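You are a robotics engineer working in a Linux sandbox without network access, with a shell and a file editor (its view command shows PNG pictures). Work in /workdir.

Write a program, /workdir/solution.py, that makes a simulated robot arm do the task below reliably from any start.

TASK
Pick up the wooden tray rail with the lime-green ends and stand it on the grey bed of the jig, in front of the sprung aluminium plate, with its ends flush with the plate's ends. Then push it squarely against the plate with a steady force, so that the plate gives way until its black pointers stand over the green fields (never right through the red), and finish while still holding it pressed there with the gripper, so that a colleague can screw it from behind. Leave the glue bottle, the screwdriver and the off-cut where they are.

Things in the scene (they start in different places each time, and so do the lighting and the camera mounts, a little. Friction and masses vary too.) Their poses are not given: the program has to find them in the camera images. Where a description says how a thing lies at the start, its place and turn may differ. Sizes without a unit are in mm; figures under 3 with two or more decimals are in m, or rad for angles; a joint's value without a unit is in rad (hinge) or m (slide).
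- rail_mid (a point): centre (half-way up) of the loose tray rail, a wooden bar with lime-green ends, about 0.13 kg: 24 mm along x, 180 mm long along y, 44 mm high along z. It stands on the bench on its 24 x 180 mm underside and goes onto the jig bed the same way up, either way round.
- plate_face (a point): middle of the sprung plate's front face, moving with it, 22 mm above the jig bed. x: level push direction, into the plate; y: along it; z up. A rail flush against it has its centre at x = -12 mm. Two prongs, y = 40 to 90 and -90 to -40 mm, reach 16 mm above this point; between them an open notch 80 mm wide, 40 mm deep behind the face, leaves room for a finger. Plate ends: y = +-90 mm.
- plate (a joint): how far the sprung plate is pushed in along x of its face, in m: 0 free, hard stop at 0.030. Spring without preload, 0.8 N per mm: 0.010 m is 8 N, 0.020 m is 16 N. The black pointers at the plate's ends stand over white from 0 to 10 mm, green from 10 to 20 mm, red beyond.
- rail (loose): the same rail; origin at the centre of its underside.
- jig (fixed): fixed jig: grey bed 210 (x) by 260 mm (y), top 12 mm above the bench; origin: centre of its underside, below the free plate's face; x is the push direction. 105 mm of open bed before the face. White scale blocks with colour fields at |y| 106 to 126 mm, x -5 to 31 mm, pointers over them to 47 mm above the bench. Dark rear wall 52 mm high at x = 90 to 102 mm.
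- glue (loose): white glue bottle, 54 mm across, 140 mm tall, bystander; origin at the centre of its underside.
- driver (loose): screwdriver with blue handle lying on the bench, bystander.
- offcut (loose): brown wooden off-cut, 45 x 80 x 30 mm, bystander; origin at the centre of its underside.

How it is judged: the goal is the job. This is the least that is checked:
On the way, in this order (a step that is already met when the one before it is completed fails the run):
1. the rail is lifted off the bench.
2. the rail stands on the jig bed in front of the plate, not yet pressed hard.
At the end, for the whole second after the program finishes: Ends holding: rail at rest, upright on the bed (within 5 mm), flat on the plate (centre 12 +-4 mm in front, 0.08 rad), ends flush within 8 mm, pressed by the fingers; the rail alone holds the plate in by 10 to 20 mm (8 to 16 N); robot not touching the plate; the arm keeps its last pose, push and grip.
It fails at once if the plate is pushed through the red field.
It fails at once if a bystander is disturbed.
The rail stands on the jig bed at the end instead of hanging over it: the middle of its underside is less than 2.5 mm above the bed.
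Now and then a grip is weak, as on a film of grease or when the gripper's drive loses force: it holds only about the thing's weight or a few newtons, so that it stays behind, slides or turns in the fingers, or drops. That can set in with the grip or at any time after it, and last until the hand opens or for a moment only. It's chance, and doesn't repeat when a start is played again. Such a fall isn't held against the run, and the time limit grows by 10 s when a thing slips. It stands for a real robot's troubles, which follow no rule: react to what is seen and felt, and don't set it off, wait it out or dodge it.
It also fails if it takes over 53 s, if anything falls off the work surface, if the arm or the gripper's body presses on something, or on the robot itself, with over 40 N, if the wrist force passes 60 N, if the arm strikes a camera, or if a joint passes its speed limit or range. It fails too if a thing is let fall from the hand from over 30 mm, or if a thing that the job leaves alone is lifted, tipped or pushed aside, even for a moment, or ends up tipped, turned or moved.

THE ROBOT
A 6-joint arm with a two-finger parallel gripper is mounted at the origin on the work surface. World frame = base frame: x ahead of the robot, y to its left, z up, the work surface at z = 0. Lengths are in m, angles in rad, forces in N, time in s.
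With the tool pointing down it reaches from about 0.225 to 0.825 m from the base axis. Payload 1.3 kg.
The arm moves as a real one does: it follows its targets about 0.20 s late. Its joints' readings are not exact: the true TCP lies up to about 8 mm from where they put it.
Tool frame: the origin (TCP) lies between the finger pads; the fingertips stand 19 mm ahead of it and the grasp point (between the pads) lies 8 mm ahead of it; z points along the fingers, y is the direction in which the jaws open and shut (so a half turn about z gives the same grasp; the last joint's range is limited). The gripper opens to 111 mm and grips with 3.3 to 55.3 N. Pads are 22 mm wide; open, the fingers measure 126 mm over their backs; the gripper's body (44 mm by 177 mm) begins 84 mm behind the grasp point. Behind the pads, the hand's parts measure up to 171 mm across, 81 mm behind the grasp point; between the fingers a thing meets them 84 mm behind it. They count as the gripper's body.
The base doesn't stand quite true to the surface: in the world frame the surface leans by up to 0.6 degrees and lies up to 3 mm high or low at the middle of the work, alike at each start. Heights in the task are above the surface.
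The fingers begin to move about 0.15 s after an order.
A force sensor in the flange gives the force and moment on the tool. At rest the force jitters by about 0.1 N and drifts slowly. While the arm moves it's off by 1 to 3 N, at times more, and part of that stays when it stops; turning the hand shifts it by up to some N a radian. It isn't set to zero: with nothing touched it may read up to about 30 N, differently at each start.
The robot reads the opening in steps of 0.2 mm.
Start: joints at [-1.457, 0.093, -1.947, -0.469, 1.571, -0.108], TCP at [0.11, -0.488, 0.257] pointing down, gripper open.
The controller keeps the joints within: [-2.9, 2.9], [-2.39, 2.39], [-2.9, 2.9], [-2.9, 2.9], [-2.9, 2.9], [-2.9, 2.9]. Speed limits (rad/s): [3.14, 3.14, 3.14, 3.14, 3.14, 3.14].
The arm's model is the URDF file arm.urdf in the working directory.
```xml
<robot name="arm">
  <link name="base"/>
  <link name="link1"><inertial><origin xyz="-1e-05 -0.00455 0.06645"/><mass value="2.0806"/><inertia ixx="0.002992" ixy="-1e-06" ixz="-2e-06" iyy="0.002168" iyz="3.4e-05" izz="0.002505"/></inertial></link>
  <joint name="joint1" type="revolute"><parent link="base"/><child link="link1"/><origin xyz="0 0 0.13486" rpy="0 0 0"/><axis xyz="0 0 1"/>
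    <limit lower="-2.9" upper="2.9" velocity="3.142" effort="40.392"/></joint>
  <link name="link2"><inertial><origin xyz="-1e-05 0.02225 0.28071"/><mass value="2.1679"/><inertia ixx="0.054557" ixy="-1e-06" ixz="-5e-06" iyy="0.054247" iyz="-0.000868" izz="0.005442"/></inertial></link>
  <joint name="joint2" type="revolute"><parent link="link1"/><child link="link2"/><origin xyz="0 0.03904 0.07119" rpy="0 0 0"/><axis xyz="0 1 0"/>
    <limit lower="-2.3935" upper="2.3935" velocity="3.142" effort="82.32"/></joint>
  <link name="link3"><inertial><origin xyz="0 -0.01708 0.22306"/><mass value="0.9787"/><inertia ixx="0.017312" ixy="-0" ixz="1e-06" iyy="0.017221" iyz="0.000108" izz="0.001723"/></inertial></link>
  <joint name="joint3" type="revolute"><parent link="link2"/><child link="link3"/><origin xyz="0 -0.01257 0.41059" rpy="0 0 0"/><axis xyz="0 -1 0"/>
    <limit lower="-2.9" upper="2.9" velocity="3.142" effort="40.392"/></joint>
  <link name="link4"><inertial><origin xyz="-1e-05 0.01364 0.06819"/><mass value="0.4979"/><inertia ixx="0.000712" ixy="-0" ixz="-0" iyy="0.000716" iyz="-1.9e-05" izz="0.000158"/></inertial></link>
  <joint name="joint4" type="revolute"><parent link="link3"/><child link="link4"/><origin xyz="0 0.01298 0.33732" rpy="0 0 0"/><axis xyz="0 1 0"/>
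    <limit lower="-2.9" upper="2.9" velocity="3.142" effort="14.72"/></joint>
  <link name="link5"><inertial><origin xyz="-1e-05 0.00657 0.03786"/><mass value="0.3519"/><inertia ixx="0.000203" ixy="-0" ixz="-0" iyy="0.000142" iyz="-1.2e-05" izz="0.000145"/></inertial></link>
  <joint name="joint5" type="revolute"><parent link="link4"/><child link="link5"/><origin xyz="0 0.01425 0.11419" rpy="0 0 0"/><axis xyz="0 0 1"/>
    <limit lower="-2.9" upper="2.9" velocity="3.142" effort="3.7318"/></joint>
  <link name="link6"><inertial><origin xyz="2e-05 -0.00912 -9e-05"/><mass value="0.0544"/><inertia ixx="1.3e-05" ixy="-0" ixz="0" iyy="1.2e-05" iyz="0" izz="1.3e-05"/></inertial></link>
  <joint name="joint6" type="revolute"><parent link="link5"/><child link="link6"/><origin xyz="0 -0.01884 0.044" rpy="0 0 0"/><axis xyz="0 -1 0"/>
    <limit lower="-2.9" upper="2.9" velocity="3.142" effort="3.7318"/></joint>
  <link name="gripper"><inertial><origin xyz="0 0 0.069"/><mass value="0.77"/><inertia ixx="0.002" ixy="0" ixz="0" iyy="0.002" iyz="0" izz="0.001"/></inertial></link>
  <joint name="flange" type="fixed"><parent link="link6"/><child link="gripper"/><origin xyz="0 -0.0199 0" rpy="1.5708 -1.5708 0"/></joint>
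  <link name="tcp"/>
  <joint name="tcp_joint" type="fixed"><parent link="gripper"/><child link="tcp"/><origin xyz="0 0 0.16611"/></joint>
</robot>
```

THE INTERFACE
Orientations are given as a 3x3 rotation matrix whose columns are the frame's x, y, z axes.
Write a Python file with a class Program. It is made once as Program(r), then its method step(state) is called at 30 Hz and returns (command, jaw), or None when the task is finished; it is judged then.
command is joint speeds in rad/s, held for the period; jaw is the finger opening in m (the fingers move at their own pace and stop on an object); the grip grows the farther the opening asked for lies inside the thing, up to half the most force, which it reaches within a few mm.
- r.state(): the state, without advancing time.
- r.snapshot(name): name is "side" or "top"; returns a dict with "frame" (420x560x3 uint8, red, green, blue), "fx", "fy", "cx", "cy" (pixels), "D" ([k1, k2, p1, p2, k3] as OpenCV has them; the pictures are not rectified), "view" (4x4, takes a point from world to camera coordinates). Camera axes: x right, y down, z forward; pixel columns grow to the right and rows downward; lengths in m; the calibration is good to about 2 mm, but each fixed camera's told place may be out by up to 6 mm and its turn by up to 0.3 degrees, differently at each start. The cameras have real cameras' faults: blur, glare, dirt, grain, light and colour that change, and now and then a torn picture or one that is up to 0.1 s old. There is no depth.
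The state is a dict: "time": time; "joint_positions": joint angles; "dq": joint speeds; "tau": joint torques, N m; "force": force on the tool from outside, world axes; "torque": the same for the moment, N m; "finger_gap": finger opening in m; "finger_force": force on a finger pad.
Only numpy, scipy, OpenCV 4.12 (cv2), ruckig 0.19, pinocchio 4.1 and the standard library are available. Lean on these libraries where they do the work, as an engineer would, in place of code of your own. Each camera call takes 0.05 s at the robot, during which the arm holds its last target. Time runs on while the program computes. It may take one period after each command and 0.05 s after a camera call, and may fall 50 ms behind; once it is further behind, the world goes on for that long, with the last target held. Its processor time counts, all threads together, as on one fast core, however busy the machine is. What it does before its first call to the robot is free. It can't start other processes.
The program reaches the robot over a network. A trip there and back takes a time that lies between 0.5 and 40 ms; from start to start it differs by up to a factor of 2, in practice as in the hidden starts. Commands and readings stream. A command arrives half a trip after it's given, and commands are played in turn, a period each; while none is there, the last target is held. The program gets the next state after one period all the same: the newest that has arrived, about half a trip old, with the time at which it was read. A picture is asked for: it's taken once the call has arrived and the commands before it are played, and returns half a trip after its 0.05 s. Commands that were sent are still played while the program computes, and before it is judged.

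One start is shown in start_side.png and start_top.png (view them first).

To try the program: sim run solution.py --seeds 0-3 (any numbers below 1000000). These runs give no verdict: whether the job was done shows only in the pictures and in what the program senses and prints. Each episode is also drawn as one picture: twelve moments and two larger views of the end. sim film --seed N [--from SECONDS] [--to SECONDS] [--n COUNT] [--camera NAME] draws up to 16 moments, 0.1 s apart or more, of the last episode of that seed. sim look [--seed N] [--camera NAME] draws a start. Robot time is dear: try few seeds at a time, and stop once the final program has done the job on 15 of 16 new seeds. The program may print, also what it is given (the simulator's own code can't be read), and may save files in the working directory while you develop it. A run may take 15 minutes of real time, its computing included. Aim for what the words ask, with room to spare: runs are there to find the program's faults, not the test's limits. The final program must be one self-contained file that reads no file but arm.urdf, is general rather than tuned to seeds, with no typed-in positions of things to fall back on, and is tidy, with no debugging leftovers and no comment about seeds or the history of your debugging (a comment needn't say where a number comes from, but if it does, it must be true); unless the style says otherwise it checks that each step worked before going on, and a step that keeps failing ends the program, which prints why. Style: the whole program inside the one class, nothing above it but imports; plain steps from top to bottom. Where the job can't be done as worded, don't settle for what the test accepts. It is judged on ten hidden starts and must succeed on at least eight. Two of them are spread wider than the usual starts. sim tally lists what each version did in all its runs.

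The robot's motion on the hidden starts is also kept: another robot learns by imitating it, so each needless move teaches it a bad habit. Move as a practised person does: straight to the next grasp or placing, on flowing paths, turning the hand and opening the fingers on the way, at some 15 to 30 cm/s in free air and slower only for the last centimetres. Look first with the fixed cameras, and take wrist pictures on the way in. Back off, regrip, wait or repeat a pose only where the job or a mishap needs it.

View /workdir/start_side.png

View /workdir/start_top.png

```bash
cd /workdir; ls -la; cat arm.urdf | head -50; sim --help; sim run --help; sim look --help; sim film --help; nproc
```

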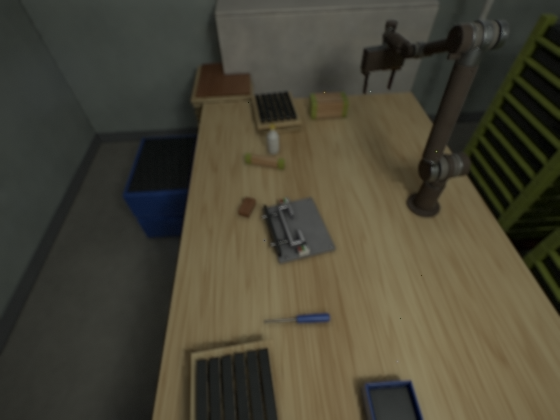

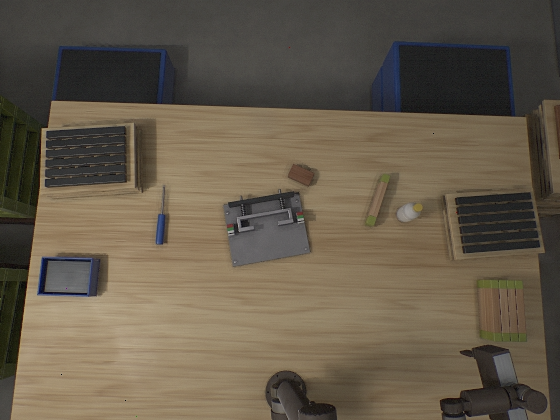

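```text
total 540
drwxr-xr-x  3 agent agent   4096 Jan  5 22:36 .
drwxr-xr-x 23 root  root    4096 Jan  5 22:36 ..
-rw-r--r--  1 agent agent   3042 Jan  1  1970 arm.urdf
drwxr-xr-x  2 agent agent   4096 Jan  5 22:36 pics
-rw-r--r--  1 agent agent 215460 Jan  1  1970 start_side.png
-rw-r--r--  1 agent agent 316088 Jan  1  1970 start_top.png
<robot name="arm">
  <link name="base"/>
  <link name="link1"><inertial><origin xyz="-1e-05 -0.00455 0.06645"/><mass value="2.0806"/><inertia ixx="0.002992" ixy="-1e-06" ixz="-2e-06" iyy="0.002168" iyz="3.4e-05" izz="0.002505"/></inertial></link>
  <joint name="joint1" type="revolute"><parent link="base"/><child link="link1"/><origin xyz="0 0 0.13486" rpy="0 0 0"/><axis xyz="0 0 1"/>
    <limit lower="-2.9" upper="2.9" velocity="3.142" effort="40.392"/></joint>
  <link name="link2"><inertial><origin xyz="-1e-05 0.02225 0.28071"/><mass value="2.1679"/><inertia ixx="0.054557" ixy="-1e-06" ixz="-5e-06" iyy="0.054247" iyz="-0.000868" izz="0.005442"/></inertial></link>
  <joint name="joint2" type="revolute"><parent link="link1"/><child link="link2"/><origin xyz="0 0.03904 0.07119" rpy="0 0 0"/><axis xyz="0 1 0"/>
    <limit lower="-2.3935" upper="2.3935" velocity="3.142" effort="82.32"/></joint>
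  <link name="link3"><inertial><origin xyz="0 -0.01708 0.22306"/><mass value="0.9787"/><inertia ixx="0.017312" ixy="-0" ixz="1e-06" iyy="0.017221" iyz="0.000108" izz="0.001723"/></inertial></link>
  <joint name="joint3" type="revolute"><parent link="link2"/><child link="link3"/><origin xyz="0 -0.01257 0.41059" rpy="0 0 0"/><axis xyz="0 -1 0"/>
    <limit lower="-2.9" upper="2.9" velocity="3.142" effort="40.392"/></joint>
  <link name="link4"><inertial><origin xyz="-1e-05 0.01364 0.06819"/><mass value="0.4979"/><inertia ixx="0.000712" ixy="-0" ixz="-0" iyy="0.000716" iyz="-1.9e-05" izz="0.000158"/></inertial></link>
  <joint name="joint4" type="revolute"><parent link="link3"/><child link="link4"/><origin xyz="0 0.01298 0.33732" rpy="0 0 0"/><axis xyz="0 1 0"/>
    <limit lower="-2.9" upper="2.9" velocity="3.142" effort="14.72"/></joint>
  <link name="link5"><inertial><origin xyz="-1e-05 0.00657 0.03786"/><mass value="0.3519"/><inertia ixx="0.000203" ixy="-0" ixz="-0" iyy="0.000142" iyz="-1.2e-05" izz="0.000145"/></inertial></link>
  <joint name="joint5" type="revolute"><parent link="link4"/><child link="link5"/><origin xyz="0 0.01425 0.11419" rpy="0 0 0"/><axis xyz="0 0 1"/>
    <limit lower="-2.9" upper="2.9" velocity="3.142" effort="3.7318"/></joint>
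  <link name="link6"><inertial><origin xyz="2e-05 -0.00912 -9e-05"/><mass value="0.0544"/><inertia ixx="1.3e-05" ixy="-0" ixz="0" iyy="1.2e-05" iyz="0" izz="1.3e-05"/></inertial></link>
  <joint name="joint6" type="revolute"><parent link="link5"/><child link="link6"/><origin xyz="0 -0.01884 0.044" rpy="0 0 0"/><axis xyz="0 -1 0"/>
    <limit lower="-2.9" upper="2.9" velocity="3.142" effort="3.7318"/></joint>
  <link name="gripper"><inertial><origin xyz="0 0 0.069"/><mass value="0.77"/><inertia ixx="0.002" ixy="0" ixz="0" iyy="0.002" iyz="0" izz="0.001"/></inertial></link>
  <joint name="flange" type="fixed"><parent link="link6"/><child link="gripper"/><origin xyz="0 -0.0199 0" rpy="1.5708 -1.5708 0"/></joint>
  <link name="tcp"/>
  <joint name="tcp_joint" type="fixed"><parent link="gripper"/><child link="tcp"/><origin xyz="0 0 0.16611"/></joint>
</robot>usage: sim [-h] {run,look,film,tally} ...

positional arguments:
  {run,look,film,tally}

options:
  -h, --help            show this help message and exit
usage: sim run [-h] [--seeds SEEDS] [--film] program

positional arguments:
  program

options:
  -h, --help     show this help message and exit
  --seeds SEEDS
  --film
usage: sim look [-h] [--seed SEED] [--camera CAMERA]

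options:
  -h, --help       show this help message and exit
  --seed SEED
  --camera CAMERA
usage: sim film [-h] [--seed SEED] [--from START] [--to STOP] [--n N]
                [--camera CAMERA]

options:
  -h, --help       show this help message and exit
  --seed SEED
  --from START
  --to STOP
  --n N
  --camera CAMERA
4
```

```bash
cd /workdir; mkdir -p data; cat > grab.py <<'E'
import numpy as np, pickle, time, os
class Program:
    def __init__(s,r):
        s.r=r
    def step(s,st):
        d={'st':st,'top':[s.r.snapshot('top') for i in range(4)],'side':[s.r.snapshot('side') for i in range(4)]}
        n='data/g_%d_%d.pkl'%(time.time()*1000,os.getpid())
        pickle.dump(d,open(n,'wb'))
        print(n, st, s.r.state()['time'])
        for c in('top','side'): print({k:v for k,v in d[c][0].items() if k!='frame'})
        return None
E
time sim run grab.py --seeds 0-1; sim look --seed 2; ls pics data; sim tally
```

```text
seed 0: ran (1.72 s)
  peaks (forces smoothed over 0.04 s; joint_speed as a share of its limit): {'wrist_N': 0.53, 'joint_speed': 0.01}
  printed:
    data/g_1799188588960_902.pkl {'time': 0.0, 'joint_positions': array([-1.45657606,  0.10433195, -1.9482168 , -0.45892995,  1.56828742,
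           -0.10761135]), 'dq': array([ 0.00175708, -0.01338569,  0.0261292 , -0.03233438,  0.00752762,
           -0.00056711]), 'tau': array([ 1.10970688e-02, -1.06552012e+01,  1.14795103e+01, -1.85438048e+00,
           -2.34668340e-03,  5.39084304e-03]), 'force': array([ 2.66206203,  4.28649896, -7.12694018]), 'torque': array([ 0.14084421, -0.0246729 ,  0.03914066]), 'finger_force': 0.0, 'finger_gap': 0.111163} 0.4167
    {'fx': 405.74333333333334, 'fy': 405.88916666666665, 'cx': 281.18, 'cy': 209.58166666666665, 'D': array([ 8.700e-03, -5.664e-02, -3.500e-04,  8.000e-05,  3.764e-02]), 'view': array([[-0.0072976 , -0.99996853, -0.0031119 ,  0.0320177 ],
           [-0.98342461,  0.00774061, -0.18115222,  0.58666077],
           [ 0.1811706 ,  0.00173834, -0.98345015,  1.26412494],
           [ 0.        ,  0.        ,  0.        ,  1.        ]])}
    {'fx': 305.5616666666667, 'fy': 305.5616666666667, 'cx': 277.63916666666665, 'cy': 214.47, 'D': array([0., 0., 0., 0., 0.]), 'view': array([[-0.99939277,  0.03087812,  0.01614415,  0.58518107],
           [ 0.01301894,  0.76068325, -0.64899268,  0.00475321],
           [-0.03232026, -0.64838841, -0.76062334,  1.21891222],
           [ 0.        ,  0.        ,  0.        ,  1.        ]])}
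seed 1: ran (1.72 s)
  peaks (forces smoothed over 0.04 s; joint_speed as a share of its limit): {'wrist_N': 0.53, 'joint_speed': 0.01}
  printed:
    data/g_1799188589051_903.pkl {'time': 0.0, 'joint_positions': array([-1.45657219,  0.10433549, -1.94822219, -0.4589338 ,  1.56828851,
           -0.10760113]), 'dq': array([ 0.00100469, -0.01285531,  0.02628967, -0.03192683,  0.0096213 ,
            0.00038224]), 'tau': array([  0.01401531, -10.67284774,  11.4861707 ,  -1.85238199,
             0.01252403,   0.01253974]), 'force': array([ 0.40902679, -4.67821197, -1.85374438]), 'torque': array([0.01639376, 0.00405611, 0.01709278]), 'finger_force': 0.0, 'finger_gap': 0.111163} 0.425
    {'fx': 405.74333333333334, 'fy': 405.88916666666665, 'cx': 281.18, 'cy': 209.58166666666665, 'D': array([ 8.700e-03, -5.664e-02, -3.500e-04,  8.000e-05,  3.764e-02]), 'view': array([[-0.01983913, -0.99975832, -0.00947145,  0.05529345],
           [-0.98193437,  0.02126671, -0.18802291,  0.58166213],
           [ 0.1881789 ,  0.00557013, -0.98211897,  1.28377385],
           [ 0.        ,  0.        ,  0.        ,  1.        ]])}
    {'fx': 305.5616666666667, 'fy': 305.5616666666667, 'cx': 277.63916666666665, 'cy': 214.47, 'D': array([0., 0., 0., 0., 0.]), 'view': array([[-0.99758991,  0.06830155, -0.01221729,  0.58019557],
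           [ 0.06008074,  0.76223473, -0.64450642, -0.03146065],
           [-0.03470835, -0.64368713, -0.76450128,  1.24059922],
           [ 0.        ,  0.        ,  0.        ,  1.        ]])}
2 run
picture: /workdir/pics/look_1.png
data:
g_1799188588960_902.pkl
g_1799188589051_903.pkl

pics:
look_1.png
version 1, grab.py: 2 runs, on seeds 0-1; peak wrist force 0 N, highest fall 0 mm, largest shift of a thing to be left alone 0 mm
The program as it stands hasn't run.

real	0m3.914s
user	0m0.028s
sys	0m0.004s
```

View /workdir/pics/look_1.png

```bash
cd /workdir; sim look --seed 2 --camera top;  sim look --seed 2 --camera foo; python3 -c "
import cv2,glob
for f in glob.glob('pics/*'): print(f,cv2.imread(f).shape)"; sed -i '/print/d' grab.py; sed -i "s/        return None/        print(n)\n        return None/" grab.py; rm data/*; for s in $(seq 0 23); do f=$(sim run grab.py --seeds $s | grep -o 'data/.*pkl'); mv $f data/s$s.pkl; done; ls data pics
```

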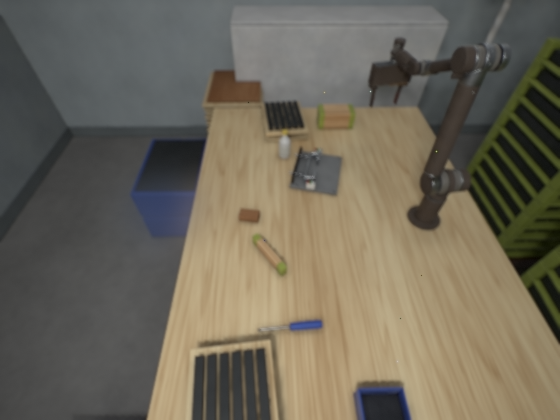

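```text
picture: /workdir/pics/look_2.png
pics/look_1.png (420, 560, 3)
pics/look_2.png (420, 560, 3)
data:
s0.pkl
s1.pkl
s10.pkl
s11.pkl
s12.pkl
s13.pkl
s14.pkl
s15.pkl
s16.pkl
s17.pkl
s18.pkl
s19.pkl
s2.pkl
s20.pkl
s21.pkl
s22.pkl
s23.pkl
s3.pkl
s4.pkl
s5.pkl
s6.pkl
s7.pkl
s8.pkl
s9.pkl

pics:
look_1.png
look_2.png
refused: cameras: side, top
```

```bash
cd /workdir; cat > mont.py <<'E'
import pickle,cv2,numpy as np
D=[pickle.load(open(f'data/s{i}.pkl','rb')) for i in range(24)]
ims=[d['top'][0]['frame'][90:380,:,::-1].copy() for d in D]
for i,m in enumerate(ims): cv2.putText(m,str(i),(5,20),0,.7,(0,0,255),2)
for k in range(2):
    cv2.imwrite(f'pics/m{k}.png',np.vstack([np.hstack(ims[k*12+i*3:k*12+i*3+3]) for i in range(4)]))
for d in D[:6]:
  for c in ('top','side'): print(c,np.linalg.inv(d[c][0]['view'])[:3,3])
E
python3 mont.py
```

View /workdir/pics/m0.png

View /workdir/pics/m1.png

```text
top [0.34814801 0.02527811 1.3495784 ]
side [0.62415941 0.76864358 0.92077063]
top [0.33067186 0.03575926 1.37070817]
side [0.62374657 0.78290989 0.93525152]
top [0.34210882 0.05269144 1.37607479]
side [0.62005085 0.78674682 0.95703026]
top [0.35513976 0.03588944 1.37689388]
side [0.60370693 0.79249463 0.9215985 ]
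top [0.33173269 0.0226418  1.37403874]
side [0.63940027 0.75570406 0.94965443]
top [0.34061252 0.047641   1.3618072 ]
side [0.60677942 0.77957528 0.94070624]
```

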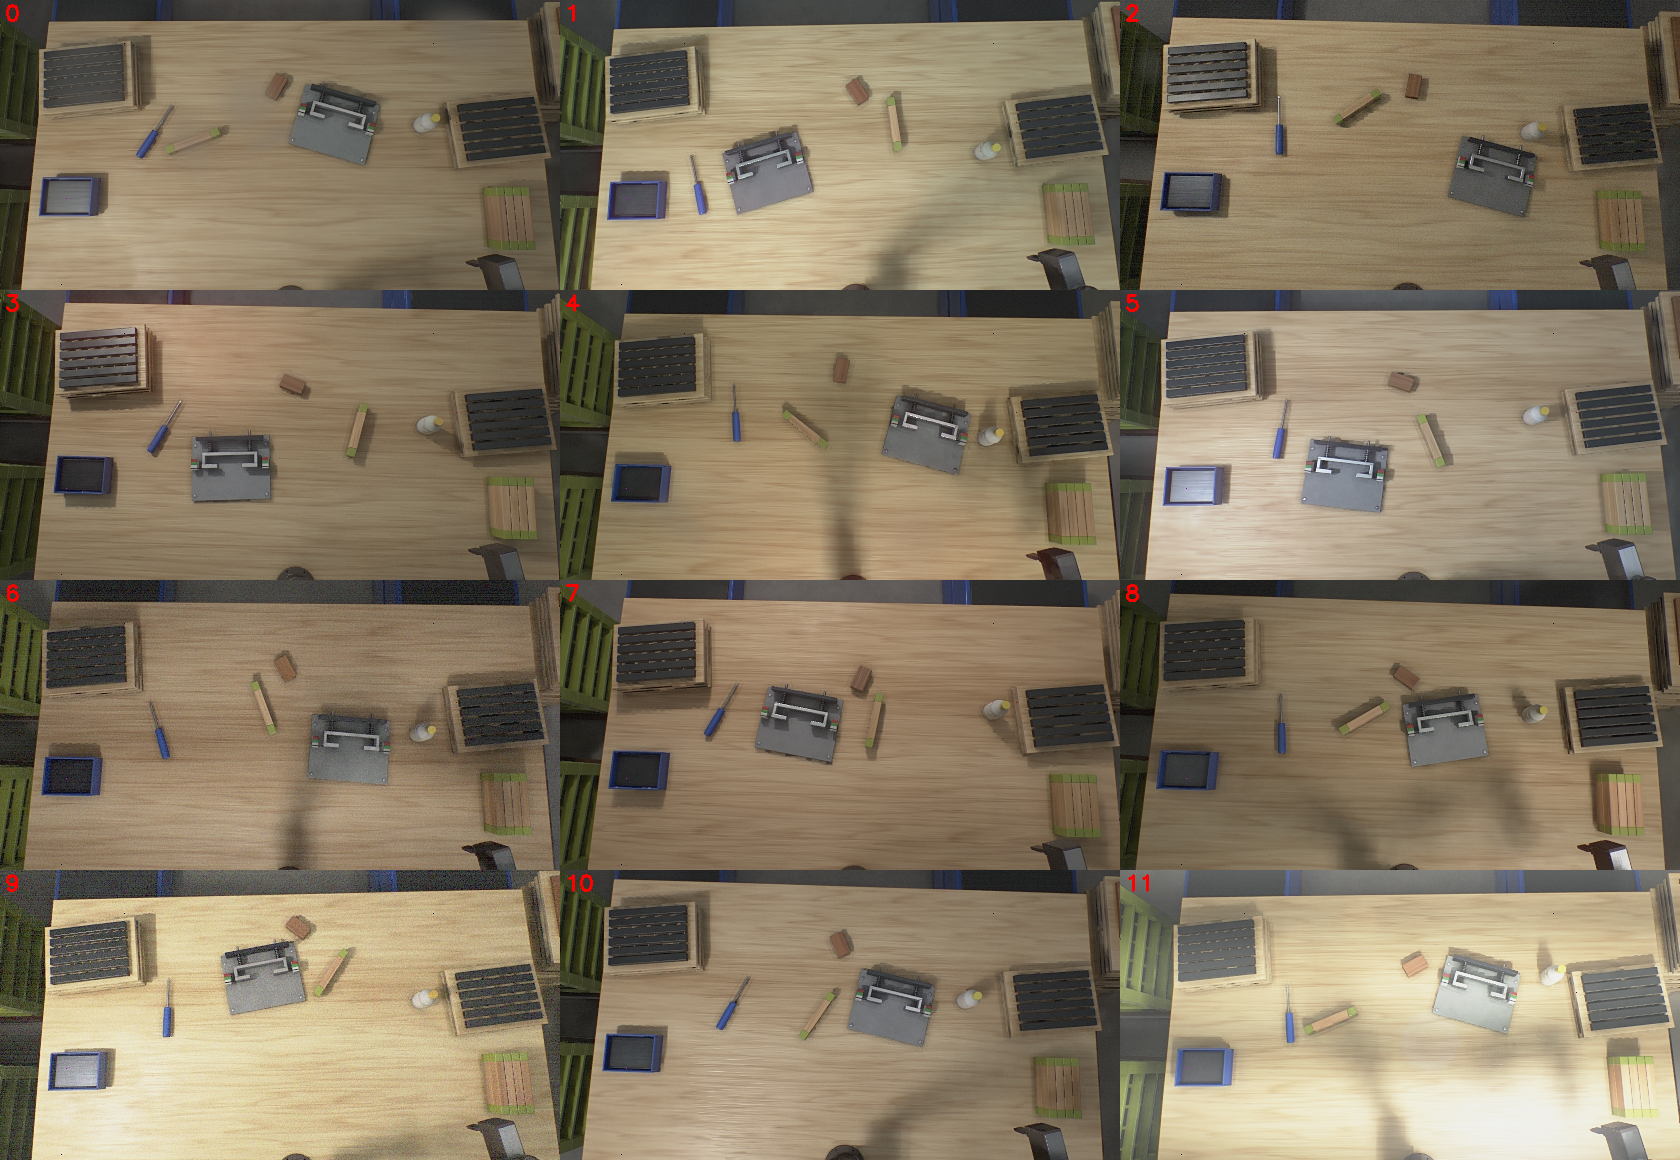

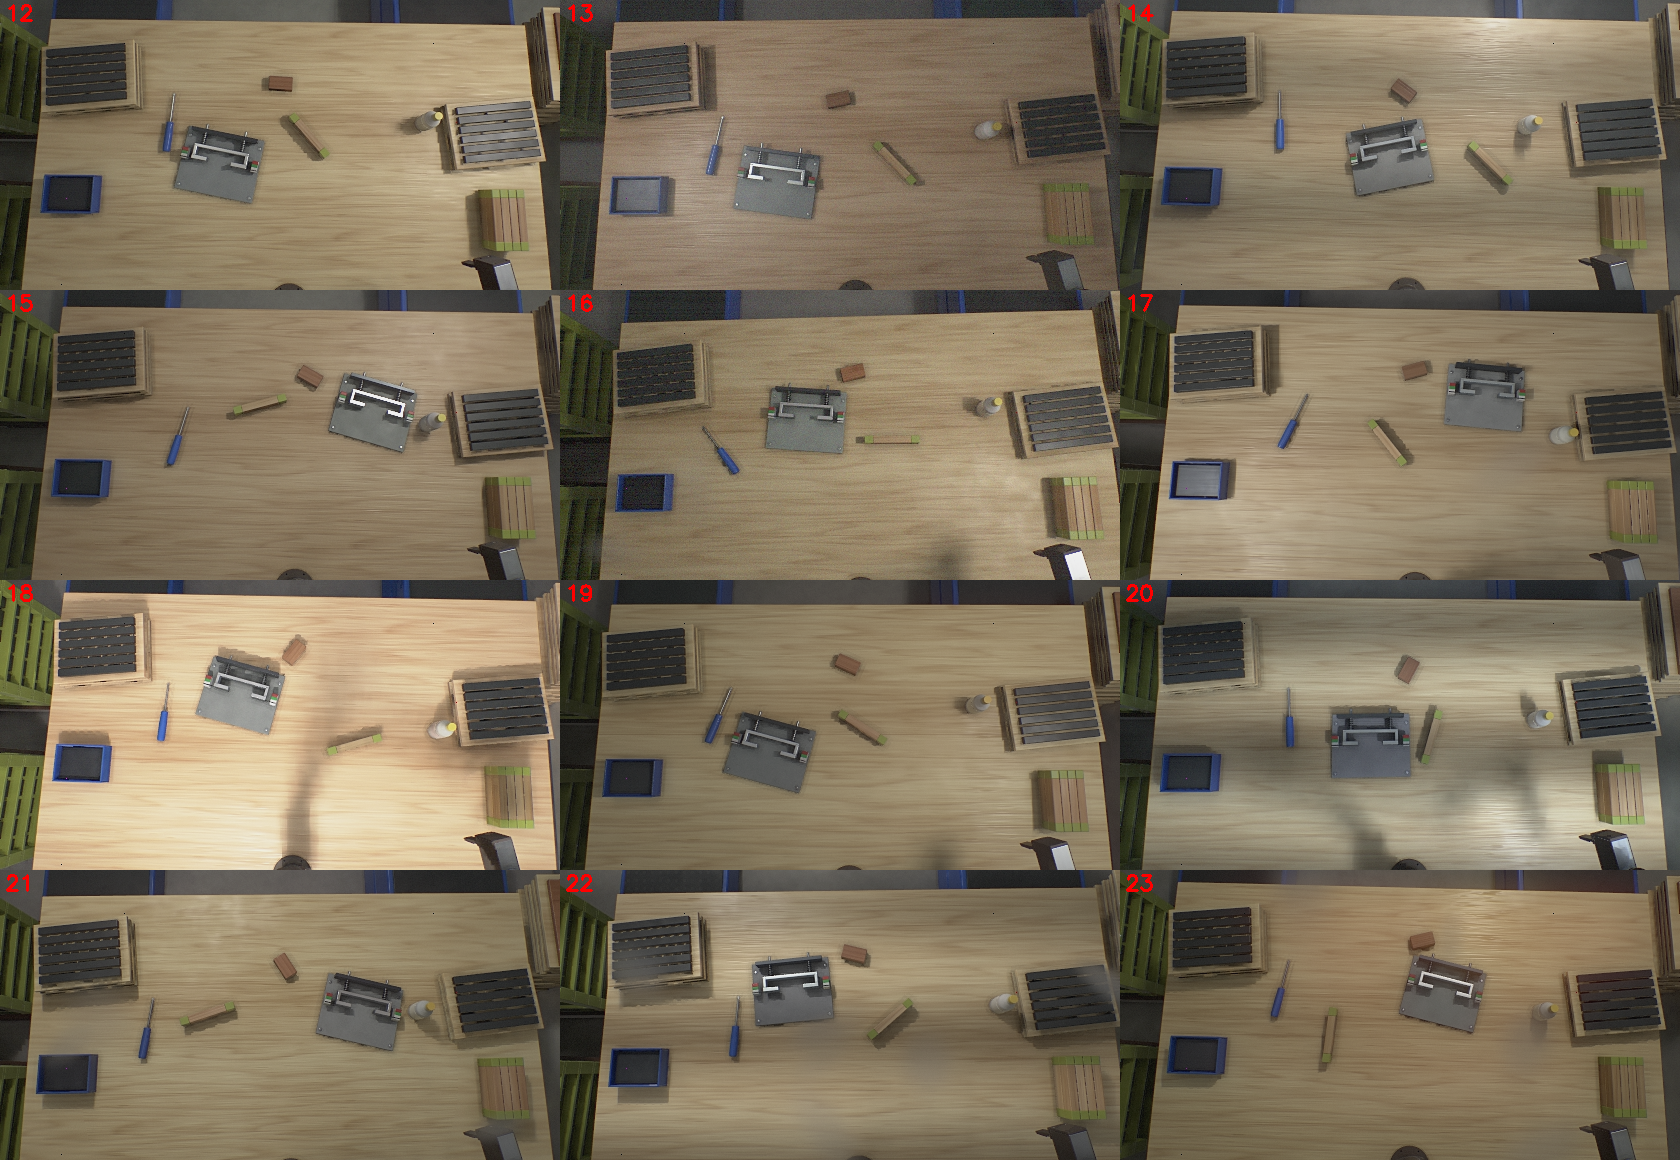

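```bash
cd /workdir; cat > util.py <<'E'
import pickle,cv2,numpy as np
def load(i): return pickle.load(open(f'data/s{i}.pkl','rb'))
def proj(c,P):
    V=c['view'];K=np.array([[c['fx'],0,c['cx']],[0,c['fy'],c['cy']],[0,0,1]])
    return cv2.projectPoints(np.asarray(P,float).reshape(-1,3),cv2.Rodrigues(V[:3,:3])[0],V[:3,3],K,c['D'])[0].reshape(-1,2)
def avg(l): 
    c=dict(l[0]);c['frame']=np.mean([x['frame'] for x in l],0).astype(np.uint8);return c
E
python3 - <<'E'
from util import *
rows=[]
for s,(x,y),(x2,y2) in [(3,(231,178),(358,140)),(5,(225,185),(312,150)),(11,(357,120),(210,150))]:
    f=avg(load(s)['top'])['frame'][90:,:,::-1]
    rows.append(np.vstack([cv2.resize(f[b-55:b+55,a-55:a+55],None,fx=5,fy=5,interpolation=cv2.INTER_CUBIC) for a,b in((x,y),(x2,y2))]))
cv2.imwrite('pics/z.png',np.hstack(rows))
cv2.imwrite('pics/z2.png',np.hstack([cv2.resize(avg(load(s)['side'])['frame'][120:340,210:390,::-1],None,fx=3.3,fy=3.3,interpolation=cv2.INTER_CUBIC) for s in (3,5,11)]))
E
```

View /workdir/pics/z.png

View /workdir/pics/z2.png

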